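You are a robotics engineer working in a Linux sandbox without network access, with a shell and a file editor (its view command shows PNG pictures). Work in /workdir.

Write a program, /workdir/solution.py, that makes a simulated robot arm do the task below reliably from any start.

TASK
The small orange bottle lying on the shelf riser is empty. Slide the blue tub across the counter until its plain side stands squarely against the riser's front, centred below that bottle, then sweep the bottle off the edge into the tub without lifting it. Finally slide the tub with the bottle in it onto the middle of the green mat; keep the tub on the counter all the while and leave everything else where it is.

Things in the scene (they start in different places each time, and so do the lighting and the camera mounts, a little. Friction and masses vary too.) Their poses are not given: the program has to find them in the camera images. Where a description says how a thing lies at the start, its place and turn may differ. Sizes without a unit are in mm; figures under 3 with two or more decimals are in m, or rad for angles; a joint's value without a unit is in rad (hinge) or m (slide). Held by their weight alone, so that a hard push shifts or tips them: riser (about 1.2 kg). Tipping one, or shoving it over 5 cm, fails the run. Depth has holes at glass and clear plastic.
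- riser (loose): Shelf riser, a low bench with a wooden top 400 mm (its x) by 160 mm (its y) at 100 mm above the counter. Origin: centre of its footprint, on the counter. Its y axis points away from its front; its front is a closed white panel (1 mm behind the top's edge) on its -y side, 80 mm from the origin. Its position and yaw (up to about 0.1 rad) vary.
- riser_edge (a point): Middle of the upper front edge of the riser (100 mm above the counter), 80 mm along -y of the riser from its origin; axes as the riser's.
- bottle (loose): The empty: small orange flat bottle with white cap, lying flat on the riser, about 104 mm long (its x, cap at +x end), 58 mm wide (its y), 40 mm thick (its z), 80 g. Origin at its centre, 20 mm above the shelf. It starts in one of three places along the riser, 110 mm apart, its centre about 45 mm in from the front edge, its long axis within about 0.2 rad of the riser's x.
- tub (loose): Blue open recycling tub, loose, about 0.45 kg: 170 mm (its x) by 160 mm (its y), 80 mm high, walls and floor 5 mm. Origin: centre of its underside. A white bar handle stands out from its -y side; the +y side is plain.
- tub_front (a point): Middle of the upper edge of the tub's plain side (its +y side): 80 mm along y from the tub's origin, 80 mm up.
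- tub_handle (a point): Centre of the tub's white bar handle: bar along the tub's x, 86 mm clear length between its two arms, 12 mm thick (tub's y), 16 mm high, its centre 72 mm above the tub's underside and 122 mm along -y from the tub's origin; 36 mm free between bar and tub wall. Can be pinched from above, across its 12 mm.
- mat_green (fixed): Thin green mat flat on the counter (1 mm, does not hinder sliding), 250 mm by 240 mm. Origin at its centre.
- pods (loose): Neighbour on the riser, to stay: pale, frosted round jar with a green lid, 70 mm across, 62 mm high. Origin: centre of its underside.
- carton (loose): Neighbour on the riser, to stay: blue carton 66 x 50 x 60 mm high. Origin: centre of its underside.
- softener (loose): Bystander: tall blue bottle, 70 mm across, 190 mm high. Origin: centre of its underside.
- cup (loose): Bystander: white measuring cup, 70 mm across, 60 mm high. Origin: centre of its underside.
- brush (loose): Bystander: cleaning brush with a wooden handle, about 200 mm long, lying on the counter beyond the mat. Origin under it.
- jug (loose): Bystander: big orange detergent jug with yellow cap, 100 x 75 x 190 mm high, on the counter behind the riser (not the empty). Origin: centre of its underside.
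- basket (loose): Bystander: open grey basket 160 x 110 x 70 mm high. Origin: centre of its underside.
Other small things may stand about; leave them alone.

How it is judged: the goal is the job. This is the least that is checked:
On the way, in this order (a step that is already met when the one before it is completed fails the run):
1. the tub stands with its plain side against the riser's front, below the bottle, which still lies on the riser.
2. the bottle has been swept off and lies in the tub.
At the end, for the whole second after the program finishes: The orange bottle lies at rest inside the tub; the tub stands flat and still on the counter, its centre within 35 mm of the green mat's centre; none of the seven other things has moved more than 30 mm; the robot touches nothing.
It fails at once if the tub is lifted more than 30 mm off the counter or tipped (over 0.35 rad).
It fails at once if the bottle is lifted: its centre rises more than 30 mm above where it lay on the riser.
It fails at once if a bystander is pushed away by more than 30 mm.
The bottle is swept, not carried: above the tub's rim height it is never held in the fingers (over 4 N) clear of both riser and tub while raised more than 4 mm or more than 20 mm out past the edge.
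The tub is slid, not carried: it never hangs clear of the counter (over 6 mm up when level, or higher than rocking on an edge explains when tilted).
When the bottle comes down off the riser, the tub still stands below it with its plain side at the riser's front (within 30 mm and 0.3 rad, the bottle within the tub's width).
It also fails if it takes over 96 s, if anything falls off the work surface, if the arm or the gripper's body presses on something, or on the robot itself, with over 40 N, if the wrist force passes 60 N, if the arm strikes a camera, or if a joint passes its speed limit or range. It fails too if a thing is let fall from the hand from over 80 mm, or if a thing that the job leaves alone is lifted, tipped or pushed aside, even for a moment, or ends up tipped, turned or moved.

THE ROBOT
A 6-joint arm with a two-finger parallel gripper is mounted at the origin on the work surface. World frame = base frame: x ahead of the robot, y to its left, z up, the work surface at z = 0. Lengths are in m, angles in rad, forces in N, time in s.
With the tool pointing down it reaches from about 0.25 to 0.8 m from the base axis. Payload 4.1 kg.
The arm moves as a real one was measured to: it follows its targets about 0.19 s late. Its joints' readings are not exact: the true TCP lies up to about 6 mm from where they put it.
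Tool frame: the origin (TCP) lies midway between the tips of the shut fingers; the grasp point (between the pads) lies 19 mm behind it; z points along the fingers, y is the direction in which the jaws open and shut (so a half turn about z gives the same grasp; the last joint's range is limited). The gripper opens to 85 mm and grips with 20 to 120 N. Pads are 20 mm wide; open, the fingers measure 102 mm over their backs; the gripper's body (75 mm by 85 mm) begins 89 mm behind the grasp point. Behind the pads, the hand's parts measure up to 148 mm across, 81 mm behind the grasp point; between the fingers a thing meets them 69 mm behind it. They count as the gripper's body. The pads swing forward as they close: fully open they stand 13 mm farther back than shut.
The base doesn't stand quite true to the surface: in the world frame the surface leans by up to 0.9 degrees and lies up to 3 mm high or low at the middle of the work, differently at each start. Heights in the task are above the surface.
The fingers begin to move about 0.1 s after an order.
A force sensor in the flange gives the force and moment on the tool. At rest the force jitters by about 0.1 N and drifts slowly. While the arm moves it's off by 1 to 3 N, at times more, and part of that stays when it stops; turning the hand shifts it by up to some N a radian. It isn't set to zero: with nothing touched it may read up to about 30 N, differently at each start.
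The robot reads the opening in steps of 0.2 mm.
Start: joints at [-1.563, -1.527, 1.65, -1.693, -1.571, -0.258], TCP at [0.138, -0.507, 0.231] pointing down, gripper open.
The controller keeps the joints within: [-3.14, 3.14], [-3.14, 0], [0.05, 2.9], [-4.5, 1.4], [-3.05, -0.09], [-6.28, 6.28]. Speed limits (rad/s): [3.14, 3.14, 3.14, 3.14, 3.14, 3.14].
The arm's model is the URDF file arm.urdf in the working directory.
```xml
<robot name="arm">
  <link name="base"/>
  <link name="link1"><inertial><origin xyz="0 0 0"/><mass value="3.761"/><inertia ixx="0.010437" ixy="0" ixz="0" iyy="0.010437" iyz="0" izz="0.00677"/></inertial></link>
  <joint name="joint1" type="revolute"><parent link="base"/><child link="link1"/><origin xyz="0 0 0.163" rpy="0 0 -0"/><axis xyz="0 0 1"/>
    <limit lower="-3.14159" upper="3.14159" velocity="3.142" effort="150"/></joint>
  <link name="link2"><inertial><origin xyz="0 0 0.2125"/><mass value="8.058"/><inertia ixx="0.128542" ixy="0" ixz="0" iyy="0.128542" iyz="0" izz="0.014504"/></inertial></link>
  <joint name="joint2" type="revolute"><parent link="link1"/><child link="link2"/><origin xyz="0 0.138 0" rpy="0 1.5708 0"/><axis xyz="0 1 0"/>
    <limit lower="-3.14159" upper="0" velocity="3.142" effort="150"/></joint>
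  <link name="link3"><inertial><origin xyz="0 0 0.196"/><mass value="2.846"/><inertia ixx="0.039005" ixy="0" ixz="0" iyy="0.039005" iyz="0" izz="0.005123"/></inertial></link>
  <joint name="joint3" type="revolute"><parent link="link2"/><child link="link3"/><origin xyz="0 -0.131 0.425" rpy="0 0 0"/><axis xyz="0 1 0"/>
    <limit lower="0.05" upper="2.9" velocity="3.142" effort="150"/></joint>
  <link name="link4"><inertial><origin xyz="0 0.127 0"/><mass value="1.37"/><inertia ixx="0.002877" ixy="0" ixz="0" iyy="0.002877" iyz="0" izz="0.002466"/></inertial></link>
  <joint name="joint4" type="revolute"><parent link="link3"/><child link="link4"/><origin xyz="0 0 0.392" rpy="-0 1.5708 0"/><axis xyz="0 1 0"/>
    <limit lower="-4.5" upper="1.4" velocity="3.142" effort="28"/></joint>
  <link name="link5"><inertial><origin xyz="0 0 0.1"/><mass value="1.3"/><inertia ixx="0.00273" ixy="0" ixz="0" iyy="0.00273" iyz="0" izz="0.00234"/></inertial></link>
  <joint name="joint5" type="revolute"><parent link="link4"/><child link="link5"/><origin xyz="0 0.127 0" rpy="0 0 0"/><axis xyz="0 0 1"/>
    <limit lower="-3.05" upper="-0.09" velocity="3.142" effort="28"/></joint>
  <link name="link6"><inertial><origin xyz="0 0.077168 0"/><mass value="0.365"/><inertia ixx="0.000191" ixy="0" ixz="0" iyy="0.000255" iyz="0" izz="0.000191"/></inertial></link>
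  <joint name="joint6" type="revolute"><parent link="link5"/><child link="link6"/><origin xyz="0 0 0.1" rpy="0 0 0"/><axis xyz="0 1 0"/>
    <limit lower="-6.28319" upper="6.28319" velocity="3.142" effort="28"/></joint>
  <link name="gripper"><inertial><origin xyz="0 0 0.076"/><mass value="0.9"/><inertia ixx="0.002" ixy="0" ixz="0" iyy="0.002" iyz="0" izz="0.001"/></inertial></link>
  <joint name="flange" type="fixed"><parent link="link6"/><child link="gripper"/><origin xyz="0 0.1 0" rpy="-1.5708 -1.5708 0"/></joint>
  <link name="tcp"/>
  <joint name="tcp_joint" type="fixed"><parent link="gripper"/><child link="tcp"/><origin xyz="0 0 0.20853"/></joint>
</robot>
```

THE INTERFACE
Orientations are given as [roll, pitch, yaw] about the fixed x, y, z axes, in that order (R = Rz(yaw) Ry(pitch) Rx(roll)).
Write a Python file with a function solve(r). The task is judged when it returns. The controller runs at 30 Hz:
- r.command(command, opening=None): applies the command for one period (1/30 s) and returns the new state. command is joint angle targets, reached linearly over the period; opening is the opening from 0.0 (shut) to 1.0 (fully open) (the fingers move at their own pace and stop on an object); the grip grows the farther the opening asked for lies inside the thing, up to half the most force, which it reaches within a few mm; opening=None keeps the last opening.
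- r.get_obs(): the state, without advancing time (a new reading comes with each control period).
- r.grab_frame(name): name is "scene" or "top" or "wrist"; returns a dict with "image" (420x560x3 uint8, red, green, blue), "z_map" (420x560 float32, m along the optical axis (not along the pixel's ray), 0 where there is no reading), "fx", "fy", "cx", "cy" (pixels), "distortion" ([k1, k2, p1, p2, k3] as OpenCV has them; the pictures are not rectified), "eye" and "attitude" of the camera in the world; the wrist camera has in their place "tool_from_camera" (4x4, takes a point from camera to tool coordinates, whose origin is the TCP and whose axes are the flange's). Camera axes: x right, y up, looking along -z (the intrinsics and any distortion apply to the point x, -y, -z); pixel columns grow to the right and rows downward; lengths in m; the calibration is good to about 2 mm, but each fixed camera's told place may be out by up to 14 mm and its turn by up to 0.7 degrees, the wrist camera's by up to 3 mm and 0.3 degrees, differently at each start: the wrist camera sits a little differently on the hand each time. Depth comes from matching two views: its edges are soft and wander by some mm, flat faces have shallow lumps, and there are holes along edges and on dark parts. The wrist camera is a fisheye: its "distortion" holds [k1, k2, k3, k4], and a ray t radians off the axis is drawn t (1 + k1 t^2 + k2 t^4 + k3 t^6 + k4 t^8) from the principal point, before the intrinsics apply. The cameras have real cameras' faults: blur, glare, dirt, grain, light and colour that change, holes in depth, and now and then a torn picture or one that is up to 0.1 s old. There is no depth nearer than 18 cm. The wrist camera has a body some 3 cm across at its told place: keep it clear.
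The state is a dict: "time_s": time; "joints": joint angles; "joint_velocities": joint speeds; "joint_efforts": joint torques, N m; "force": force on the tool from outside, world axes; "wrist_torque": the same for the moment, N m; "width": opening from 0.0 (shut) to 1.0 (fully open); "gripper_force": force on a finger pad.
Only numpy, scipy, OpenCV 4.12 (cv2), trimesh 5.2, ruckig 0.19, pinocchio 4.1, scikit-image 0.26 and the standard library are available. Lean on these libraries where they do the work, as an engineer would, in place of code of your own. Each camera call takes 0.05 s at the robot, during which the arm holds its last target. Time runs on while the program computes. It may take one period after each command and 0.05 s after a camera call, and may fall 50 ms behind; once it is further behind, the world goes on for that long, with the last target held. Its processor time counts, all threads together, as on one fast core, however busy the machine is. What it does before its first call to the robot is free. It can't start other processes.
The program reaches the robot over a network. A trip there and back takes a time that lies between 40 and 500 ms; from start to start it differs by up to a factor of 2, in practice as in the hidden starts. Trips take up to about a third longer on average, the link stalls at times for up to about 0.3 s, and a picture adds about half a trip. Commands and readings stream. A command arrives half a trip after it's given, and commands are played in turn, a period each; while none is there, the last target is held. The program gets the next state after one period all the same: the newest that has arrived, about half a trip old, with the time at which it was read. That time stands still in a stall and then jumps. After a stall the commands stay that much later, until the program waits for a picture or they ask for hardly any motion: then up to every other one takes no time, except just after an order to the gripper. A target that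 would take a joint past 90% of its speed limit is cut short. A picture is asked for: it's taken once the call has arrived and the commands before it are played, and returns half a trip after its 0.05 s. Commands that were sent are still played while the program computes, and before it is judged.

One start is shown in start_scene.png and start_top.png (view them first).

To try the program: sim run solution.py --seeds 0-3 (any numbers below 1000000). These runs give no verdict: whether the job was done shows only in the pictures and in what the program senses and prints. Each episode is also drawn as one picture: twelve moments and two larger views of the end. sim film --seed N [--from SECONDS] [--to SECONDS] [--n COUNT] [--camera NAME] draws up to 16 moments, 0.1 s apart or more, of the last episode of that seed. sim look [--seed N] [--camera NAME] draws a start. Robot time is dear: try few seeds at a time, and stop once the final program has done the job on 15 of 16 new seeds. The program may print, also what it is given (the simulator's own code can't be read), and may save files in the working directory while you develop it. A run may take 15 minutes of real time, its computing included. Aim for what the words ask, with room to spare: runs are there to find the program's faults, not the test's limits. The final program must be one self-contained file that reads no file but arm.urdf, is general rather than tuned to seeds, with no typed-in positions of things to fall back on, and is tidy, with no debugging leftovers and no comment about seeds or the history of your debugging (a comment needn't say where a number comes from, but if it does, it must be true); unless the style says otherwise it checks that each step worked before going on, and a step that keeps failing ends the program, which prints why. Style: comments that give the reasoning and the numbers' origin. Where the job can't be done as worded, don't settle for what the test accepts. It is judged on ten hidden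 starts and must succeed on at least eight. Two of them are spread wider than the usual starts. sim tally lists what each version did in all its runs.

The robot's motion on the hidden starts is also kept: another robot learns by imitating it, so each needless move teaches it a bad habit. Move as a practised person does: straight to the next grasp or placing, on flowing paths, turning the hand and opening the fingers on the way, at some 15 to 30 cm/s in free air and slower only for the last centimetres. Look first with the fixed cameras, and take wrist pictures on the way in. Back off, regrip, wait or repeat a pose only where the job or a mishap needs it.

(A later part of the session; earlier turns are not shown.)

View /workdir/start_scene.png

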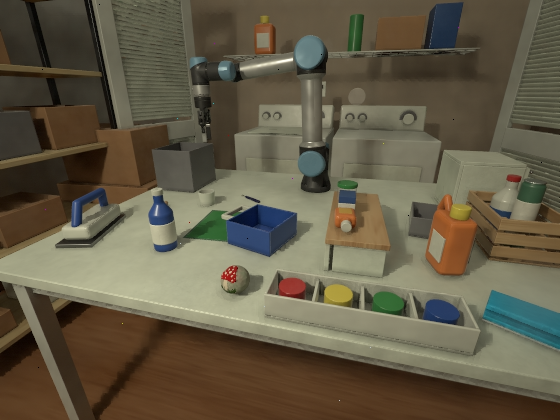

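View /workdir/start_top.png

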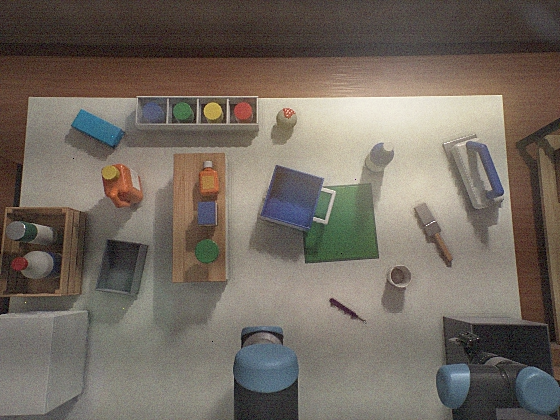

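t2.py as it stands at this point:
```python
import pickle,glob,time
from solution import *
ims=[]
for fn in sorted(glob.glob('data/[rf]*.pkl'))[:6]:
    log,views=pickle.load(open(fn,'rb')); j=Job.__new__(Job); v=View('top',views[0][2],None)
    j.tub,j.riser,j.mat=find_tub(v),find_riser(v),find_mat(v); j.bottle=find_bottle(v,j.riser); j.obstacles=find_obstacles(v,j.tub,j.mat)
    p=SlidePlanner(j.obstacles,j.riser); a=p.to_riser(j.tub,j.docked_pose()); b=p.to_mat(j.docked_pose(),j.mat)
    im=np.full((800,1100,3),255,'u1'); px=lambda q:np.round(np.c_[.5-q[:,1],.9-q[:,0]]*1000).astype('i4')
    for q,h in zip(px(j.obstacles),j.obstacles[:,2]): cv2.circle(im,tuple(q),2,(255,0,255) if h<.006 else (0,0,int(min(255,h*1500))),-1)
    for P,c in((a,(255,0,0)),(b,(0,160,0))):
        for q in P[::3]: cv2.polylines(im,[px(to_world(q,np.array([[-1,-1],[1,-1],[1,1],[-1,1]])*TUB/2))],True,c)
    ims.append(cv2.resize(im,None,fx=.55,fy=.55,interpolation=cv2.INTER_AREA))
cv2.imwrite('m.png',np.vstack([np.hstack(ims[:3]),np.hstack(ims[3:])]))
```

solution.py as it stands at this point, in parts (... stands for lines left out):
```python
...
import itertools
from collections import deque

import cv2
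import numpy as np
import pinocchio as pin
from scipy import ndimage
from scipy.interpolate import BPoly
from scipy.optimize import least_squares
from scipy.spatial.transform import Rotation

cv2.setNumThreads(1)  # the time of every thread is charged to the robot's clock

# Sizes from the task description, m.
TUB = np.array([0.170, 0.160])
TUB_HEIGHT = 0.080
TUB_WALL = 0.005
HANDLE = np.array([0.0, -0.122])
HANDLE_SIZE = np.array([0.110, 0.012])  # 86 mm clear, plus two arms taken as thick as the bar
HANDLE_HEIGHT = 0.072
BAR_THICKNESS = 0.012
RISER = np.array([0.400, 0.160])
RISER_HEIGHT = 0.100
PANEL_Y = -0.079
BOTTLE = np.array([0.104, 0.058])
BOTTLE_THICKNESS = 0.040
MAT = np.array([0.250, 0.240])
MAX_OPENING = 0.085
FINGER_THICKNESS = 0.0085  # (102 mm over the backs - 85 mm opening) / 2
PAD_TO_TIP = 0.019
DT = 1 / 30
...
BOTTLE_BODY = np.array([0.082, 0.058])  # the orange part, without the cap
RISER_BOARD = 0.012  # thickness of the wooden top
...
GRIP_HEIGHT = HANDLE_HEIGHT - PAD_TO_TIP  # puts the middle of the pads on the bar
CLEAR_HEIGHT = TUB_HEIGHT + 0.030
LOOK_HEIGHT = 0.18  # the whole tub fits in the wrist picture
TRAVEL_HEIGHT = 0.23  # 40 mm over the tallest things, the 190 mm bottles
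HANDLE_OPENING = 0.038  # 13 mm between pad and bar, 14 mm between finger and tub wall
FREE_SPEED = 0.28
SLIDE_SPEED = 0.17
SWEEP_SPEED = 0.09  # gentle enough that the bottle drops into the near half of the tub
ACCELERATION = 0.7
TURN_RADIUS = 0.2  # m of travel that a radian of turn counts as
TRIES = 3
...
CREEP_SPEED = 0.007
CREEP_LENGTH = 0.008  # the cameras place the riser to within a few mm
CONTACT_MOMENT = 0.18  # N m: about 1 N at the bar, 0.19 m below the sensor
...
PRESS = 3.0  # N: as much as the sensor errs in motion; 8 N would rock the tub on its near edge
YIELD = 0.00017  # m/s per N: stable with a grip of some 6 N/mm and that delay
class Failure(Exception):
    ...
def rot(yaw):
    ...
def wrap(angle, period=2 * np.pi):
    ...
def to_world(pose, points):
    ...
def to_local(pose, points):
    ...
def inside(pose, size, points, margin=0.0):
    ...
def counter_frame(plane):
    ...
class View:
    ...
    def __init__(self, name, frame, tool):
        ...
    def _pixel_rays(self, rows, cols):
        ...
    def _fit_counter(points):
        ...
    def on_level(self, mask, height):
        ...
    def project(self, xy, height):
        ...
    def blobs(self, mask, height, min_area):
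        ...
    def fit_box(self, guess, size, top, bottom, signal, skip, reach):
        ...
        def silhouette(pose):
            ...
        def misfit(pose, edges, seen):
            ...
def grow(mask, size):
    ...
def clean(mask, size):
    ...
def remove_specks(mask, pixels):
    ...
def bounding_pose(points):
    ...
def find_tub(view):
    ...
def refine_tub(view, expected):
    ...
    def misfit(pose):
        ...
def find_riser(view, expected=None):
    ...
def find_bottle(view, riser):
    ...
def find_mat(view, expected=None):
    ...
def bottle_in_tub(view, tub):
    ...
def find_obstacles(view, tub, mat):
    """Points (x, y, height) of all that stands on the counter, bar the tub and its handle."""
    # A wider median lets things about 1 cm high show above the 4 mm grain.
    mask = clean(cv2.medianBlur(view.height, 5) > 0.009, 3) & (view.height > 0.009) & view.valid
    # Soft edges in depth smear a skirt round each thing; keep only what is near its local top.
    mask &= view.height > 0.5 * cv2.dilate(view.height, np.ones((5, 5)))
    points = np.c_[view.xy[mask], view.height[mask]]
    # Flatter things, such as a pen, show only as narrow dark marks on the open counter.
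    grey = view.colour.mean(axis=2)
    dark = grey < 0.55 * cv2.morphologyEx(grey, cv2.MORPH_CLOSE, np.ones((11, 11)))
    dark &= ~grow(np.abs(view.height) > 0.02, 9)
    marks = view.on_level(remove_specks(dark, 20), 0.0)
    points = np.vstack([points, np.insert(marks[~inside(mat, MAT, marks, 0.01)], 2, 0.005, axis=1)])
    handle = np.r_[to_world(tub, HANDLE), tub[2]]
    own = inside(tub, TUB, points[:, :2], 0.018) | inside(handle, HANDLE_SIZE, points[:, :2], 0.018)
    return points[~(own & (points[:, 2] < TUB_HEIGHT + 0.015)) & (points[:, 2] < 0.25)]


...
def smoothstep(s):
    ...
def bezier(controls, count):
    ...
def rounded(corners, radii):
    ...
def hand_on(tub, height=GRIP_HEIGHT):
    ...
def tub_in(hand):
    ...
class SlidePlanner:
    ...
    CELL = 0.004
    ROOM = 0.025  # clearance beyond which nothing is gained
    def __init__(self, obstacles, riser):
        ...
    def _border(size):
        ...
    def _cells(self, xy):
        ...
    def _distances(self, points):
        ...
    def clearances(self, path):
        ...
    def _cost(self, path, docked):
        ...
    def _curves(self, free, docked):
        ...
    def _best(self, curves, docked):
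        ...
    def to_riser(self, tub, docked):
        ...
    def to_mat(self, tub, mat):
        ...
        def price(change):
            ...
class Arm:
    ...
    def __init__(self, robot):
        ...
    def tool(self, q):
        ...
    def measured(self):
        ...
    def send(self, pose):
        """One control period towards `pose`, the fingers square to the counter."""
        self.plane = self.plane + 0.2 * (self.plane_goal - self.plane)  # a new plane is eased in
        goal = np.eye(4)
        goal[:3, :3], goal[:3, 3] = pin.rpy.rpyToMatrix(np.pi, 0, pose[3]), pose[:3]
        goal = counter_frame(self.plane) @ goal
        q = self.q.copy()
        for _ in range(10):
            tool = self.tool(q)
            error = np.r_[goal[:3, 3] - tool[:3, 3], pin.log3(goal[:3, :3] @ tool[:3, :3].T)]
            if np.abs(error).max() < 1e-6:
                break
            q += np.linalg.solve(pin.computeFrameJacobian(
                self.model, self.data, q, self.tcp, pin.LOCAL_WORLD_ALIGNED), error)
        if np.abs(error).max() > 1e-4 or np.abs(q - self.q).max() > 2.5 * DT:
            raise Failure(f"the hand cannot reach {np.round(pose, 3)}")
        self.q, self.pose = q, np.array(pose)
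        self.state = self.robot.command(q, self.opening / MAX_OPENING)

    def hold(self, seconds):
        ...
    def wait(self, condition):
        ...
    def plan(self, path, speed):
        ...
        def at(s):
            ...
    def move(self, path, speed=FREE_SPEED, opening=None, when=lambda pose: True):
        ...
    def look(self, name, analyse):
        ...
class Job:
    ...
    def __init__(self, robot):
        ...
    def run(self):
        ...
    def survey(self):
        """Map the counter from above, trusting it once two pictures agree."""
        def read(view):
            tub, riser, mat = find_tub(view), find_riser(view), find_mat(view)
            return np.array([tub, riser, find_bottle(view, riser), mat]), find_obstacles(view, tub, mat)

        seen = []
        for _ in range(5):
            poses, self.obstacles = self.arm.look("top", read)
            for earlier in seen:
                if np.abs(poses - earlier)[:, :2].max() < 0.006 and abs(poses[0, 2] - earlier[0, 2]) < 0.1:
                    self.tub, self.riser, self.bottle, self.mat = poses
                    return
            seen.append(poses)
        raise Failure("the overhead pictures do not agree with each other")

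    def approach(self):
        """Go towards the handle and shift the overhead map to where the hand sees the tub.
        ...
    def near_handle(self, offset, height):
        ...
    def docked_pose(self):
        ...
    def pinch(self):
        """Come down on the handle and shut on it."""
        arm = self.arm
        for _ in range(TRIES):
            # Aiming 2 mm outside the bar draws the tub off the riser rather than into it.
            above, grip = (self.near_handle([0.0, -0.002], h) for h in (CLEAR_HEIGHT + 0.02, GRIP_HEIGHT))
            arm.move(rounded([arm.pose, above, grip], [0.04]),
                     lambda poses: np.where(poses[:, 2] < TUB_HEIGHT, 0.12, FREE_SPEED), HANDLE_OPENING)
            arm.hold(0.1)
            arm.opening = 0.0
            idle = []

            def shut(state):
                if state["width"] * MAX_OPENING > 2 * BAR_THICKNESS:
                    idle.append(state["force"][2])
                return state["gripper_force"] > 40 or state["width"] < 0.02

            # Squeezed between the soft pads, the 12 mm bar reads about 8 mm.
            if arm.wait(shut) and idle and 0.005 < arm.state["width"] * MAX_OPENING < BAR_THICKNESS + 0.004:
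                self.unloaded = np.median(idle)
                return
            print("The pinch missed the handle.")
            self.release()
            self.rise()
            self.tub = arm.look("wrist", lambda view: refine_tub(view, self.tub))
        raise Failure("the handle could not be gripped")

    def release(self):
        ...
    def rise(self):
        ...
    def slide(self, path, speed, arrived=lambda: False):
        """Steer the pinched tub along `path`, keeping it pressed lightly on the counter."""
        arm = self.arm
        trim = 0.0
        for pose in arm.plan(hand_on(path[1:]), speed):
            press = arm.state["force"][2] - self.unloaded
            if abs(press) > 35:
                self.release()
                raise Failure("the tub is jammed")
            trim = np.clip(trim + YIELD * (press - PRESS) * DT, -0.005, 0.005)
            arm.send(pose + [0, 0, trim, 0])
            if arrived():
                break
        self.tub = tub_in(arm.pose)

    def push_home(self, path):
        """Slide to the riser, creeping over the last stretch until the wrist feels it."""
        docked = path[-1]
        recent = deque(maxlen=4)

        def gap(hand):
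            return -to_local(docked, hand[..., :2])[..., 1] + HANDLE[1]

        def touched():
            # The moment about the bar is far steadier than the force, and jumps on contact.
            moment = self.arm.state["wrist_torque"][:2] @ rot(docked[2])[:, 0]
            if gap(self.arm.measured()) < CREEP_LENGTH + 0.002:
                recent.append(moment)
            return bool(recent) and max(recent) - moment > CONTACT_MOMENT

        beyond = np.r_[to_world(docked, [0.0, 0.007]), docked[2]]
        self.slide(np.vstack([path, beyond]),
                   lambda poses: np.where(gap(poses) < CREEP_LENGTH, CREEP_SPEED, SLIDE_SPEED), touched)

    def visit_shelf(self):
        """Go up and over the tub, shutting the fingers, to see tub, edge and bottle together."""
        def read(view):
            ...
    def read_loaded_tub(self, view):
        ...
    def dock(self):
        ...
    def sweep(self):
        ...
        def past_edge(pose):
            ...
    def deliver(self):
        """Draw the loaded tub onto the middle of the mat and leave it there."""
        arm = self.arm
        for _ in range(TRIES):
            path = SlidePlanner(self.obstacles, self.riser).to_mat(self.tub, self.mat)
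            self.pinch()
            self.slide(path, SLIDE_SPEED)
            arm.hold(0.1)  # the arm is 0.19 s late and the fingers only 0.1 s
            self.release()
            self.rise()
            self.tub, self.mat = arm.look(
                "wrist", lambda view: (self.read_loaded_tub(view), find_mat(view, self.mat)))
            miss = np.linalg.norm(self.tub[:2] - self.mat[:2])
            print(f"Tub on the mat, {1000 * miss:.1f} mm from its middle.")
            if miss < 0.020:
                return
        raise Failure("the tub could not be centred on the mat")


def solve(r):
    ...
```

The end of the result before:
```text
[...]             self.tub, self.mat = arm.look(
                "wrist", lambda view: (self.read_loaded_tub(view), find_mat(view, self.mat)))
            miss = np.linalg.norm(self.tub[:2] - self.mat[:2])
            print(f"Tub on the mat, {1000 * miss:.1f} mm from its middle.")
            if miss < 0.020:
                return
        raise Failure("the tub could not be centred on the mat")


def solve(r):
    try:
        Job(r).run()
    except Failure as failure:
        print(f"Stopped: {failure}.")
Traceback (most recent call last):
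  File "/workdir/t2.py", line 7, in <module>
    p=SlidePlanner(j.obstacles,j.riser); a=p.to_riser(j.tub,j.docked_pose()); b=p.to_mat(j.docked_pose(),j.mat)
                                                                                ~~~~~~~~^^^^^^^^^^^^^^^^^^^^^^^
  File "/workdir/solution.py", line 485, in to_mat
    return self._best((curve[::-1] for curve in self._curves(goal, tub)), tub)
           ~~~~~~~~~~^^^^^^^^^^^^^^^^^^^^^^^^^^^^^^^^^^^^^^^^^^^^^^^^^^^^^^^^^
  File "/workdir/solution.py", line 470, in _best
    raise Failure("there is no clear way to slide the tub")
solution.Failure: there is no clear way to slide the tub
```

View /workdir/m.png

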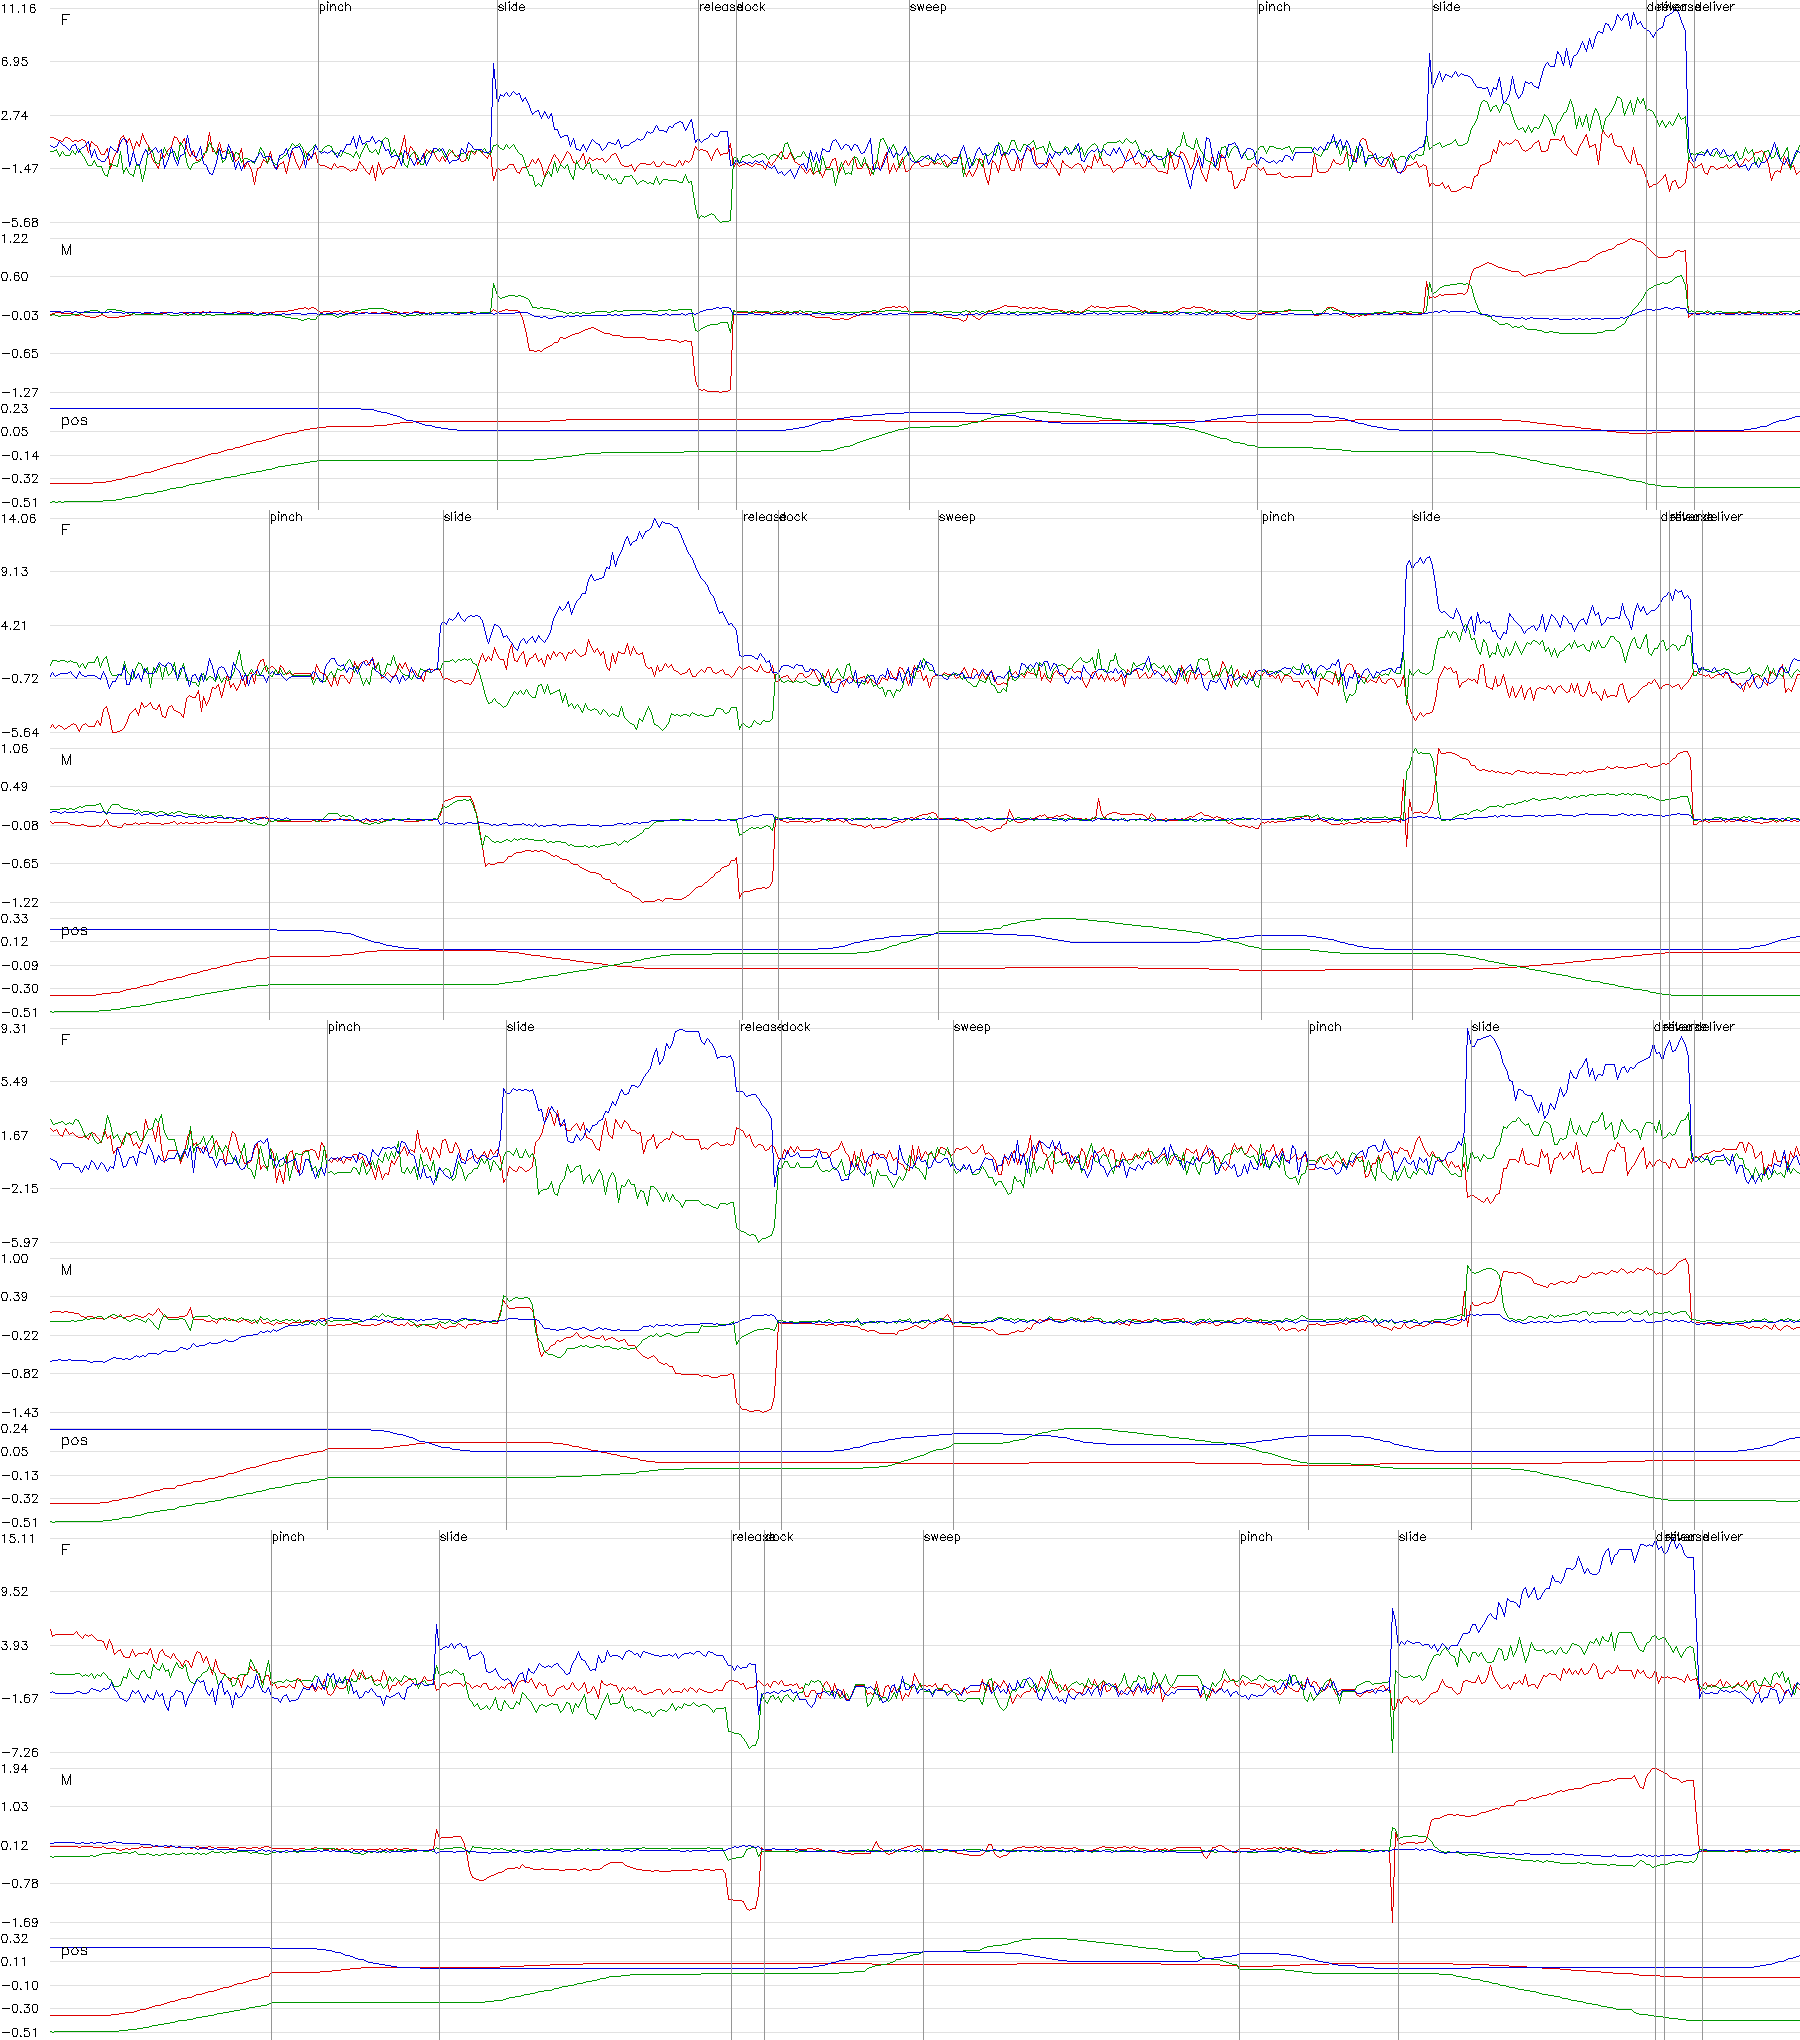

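```bash
cd /workdir; sed -i 's/^ims=\[\]/ims=[]\nSlidePlanner._best=lambda s,c,d:min(c,key=lambda k:s._cost(k,d))/; s/\[:6\]:/[:7]:/' t2.py; sed -i 's/np.hstack(ims\[:3\]),np.hstack(ims\[3:\])/np.hstack(ims[:4]),np.hstack(ims[3:])/' t2.py; python t2.py; ls data
```

View /workdir/m.png

```text
c0_1357.pkl
c1_1359.pkl
c2_1358.pkl
f2980.pkl
r1332.pkl
r2710.pkl
r2818.pkl
r3609.pkl
r6105.pkl
r7165.pkl
```

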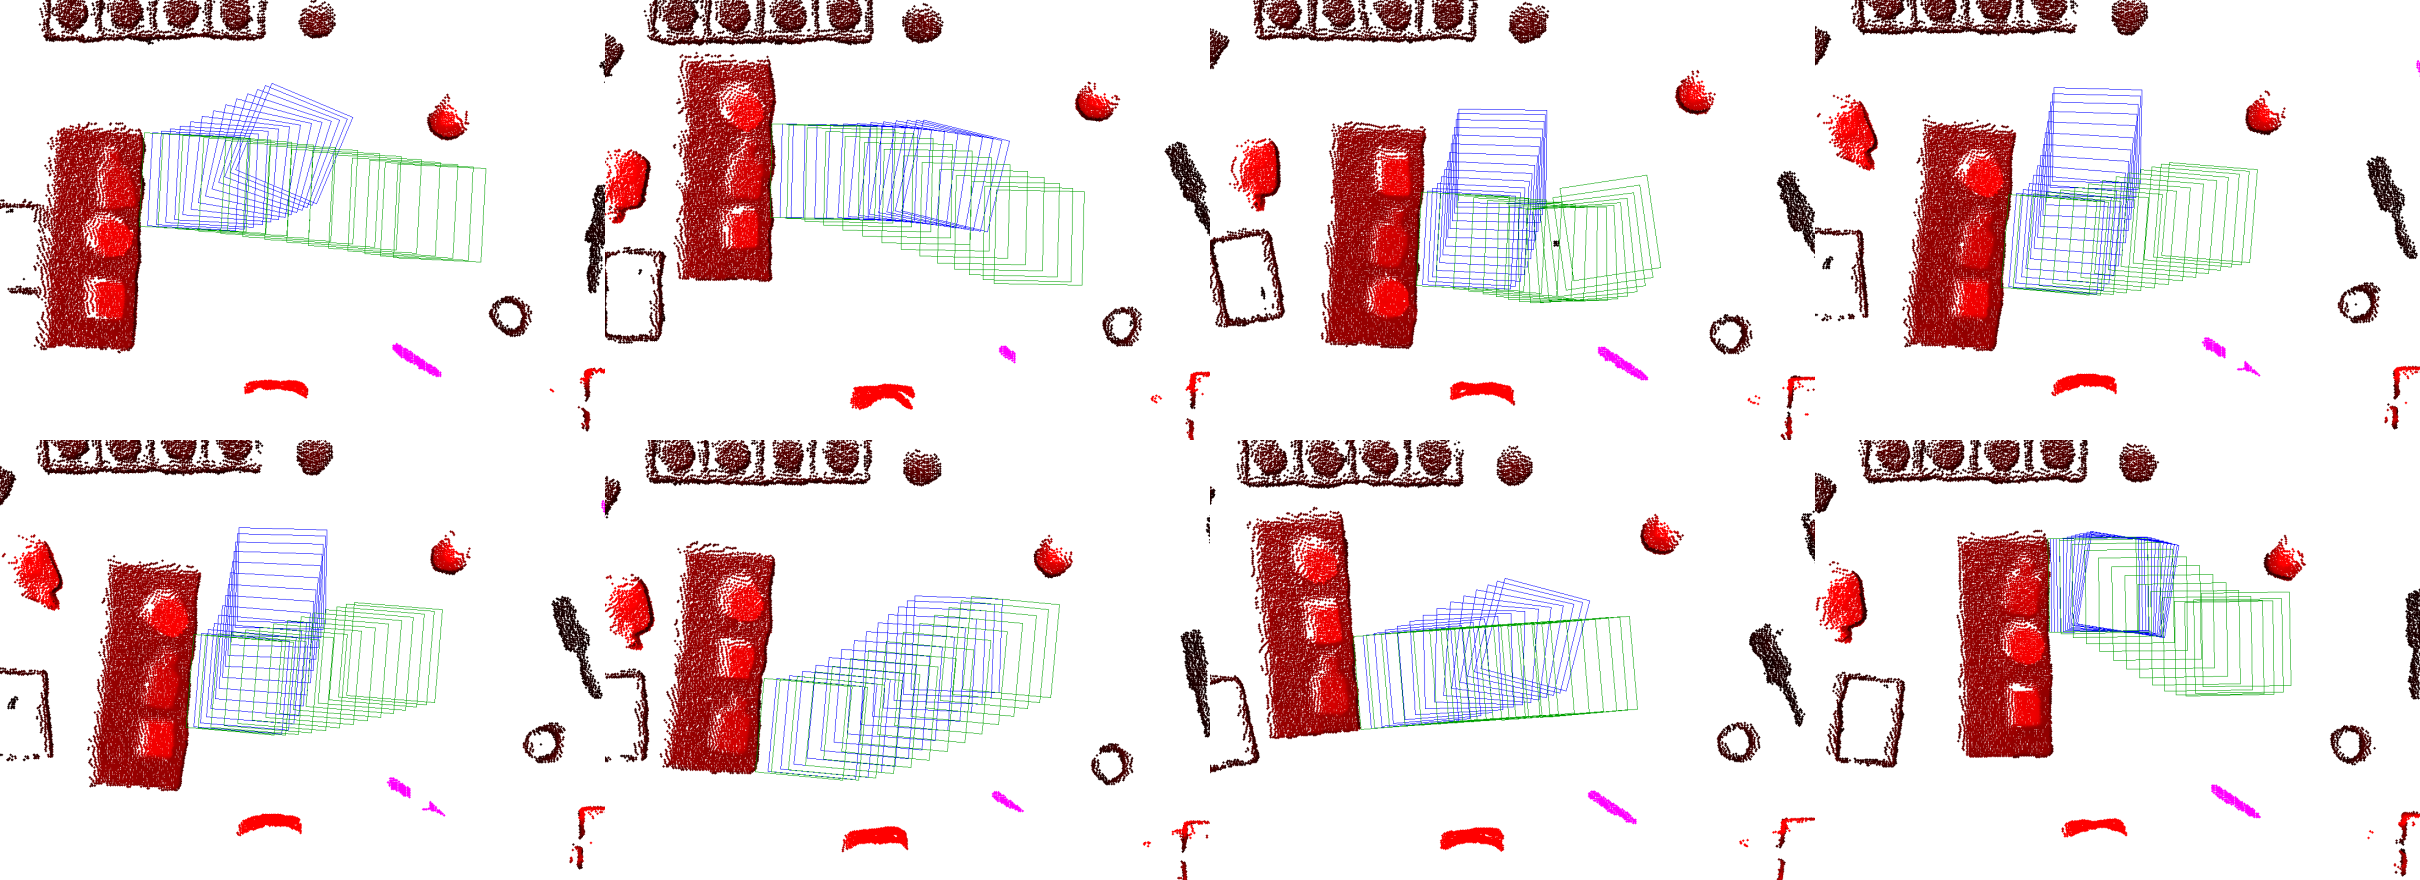

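```bash
cd /workdir; python - <<'E'
s=open('solution.py').read()
def rep(a,b):
    global s
    assert s.count(a)==1,a
    s=s.replace(a,b)
rep("""    # A wider median lets things about 1 cm high show above the 4 mm grain.
    mask = clean(cv2.medianBlur(view.height, 5) > 0.009, 3) & (view.height > 0.009) & view.valid
""","""    # Lumps in the overhead depth reach about 12 mm on the bare counter.
    mask = remove_specks(cv2.medianBlur(view.height, 5) > 0.015, 20) & (view.height > 0.015) & view.valid
""")
rep("""            poses, self.obstacles = self.arm.look("top", read)
            for earlier in seen:
""","""            poses, obstacles = self.arm.look("top", read)
            for earlier, earlier_obstacles in seen:
""")
rep("""                    self.tub, self.riser, self.bottle, self.mat = poses
                    return
            seen.append(poses)
""","""                    self.tub, self.riser, self.bottle, self.mat = poses
                    # What only one of the two pictures shows is noise.
                    apart, _ = KDTree(earlier_obstacles[:, :2]).query(obstacles[:, :2], distance_upper_bound=0.02)
                    self.obstacles = obstacles[np.isfinite(apart)]
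                    return
            seen.append((poses, obstacles))
""")
rep("from scipy.spatial.transform","from scipy.spatial import KDTree\nfrom scipy.spatial.transform")
rep("""        def gap(hand):
            return -to_local(docked, hand[..., :2])[..., 1] + HANDLE[1]
""","""        def gap(hand):
            return HANDLE[1] - to_local(docked, hand[..., :2])[..., 1]
""")
rep("""        beyond = np.r_[to_world(docked, [0.0, 0.007]), docked[2]]
""","""        # If nothing is felt, the push ends just past the expected place and the next picture decides.
        beyond = np.r_[to_world(docked, [0.0, 0.007]), docked[2]]
""")
rep("            if abs(press) > 35:\n","            if abs(press) > 35:  # well short of the wrist's 60 N limit\n")
rep("""            arm.hold(0.1)
            arm.opening = 0.0""","""            arm.hold(0.1)  # lets the lagging arm arrive before the pads do
            arm.opening = 0.0""")
rep("""        if np.abs(error).max() > 1e-4 or np.abs(q - self.q).max() > 2.5 * DT:
""","""        if np.abs(error).max() > 1e-4 or np.abs(q - self.q).max() > 2.5 * DT:  # the limit is 3.14 rad/s
""")
open('solution.py','w').write(s)
E
cat > t5.py <<'E'
import pickle,glob,time
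from solution import *
class A:
    def __init__(s,fr): s.fr=list(fr)
    def look(s,n,f): return f(View('top',s.fr.pop(0),None))
for fn in sorted(glob.glob('data/*.pkl')):
    D=pickle.load(open(fn,'rb')); fr=[D['top'],D['top2']] if isinstance(D,dict) else [v[2] for v in D[1] if v[1]=='top' and v[0]!='end']
    mx=[]
    for f in fr:
        v=View('top',f,None); h=cv2.medianBlur(v.height,5); bare=~grow(np.abs(h)>.025,21)&inside(np.array([.5,-.05,0]),np.array([.45,.6]),v.xy); mx.append(round(1e3*float(h[bare].max()),1))
    if len(fr)<2: fr=fr*2
    j=Job.__new__(Job); j.arm=A(fr); t=time.process_time(); j.survey(); t=time.process_time()-t
    p=SlidePlanner(j.obstacles,j.riser); a=p.to_riser(j.tub,j.docked_pose()); b=p.to_mat(j.docked_pose(),j.mat)
    print(fn,mx,round(t,2),p.clearances(a)[0].min().round(3),p.clearances(b)[0].min().round(3))
E
python t5.py; awk 'length>120' solution.py; grep -n "DBG\|seed" solution.py
```

```text
data/c0_1357.pkl [16.2, 7.1] 0.28 0.049 0.021
data/c1_1359.pkl [17.6, 19.5] 0.24 0.075 0.065
data/c2_1358.pkl [15.9, 21.3] 0.24 0.139 0.104
data/f2980.pkl [12.0, 16.0] 0.23 0.079 0.045
data/r1332.pkl [18.9, 19.1] 0.23 0.114 0.069
data/r2710.pkl [9.5, 14.5] 0.23 0.122 0.113
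data/r2818.pkl [17.6] 0.24 0.075 0.066
data/r3609.pkl [20.0, 18.1] 0.23 0.079 0.046
data/r6105.pkl [15.9] 0.24 0.138 0.11
data/r7165.pkl [16.2, 17.3] 0.26 0.054 0.021
```

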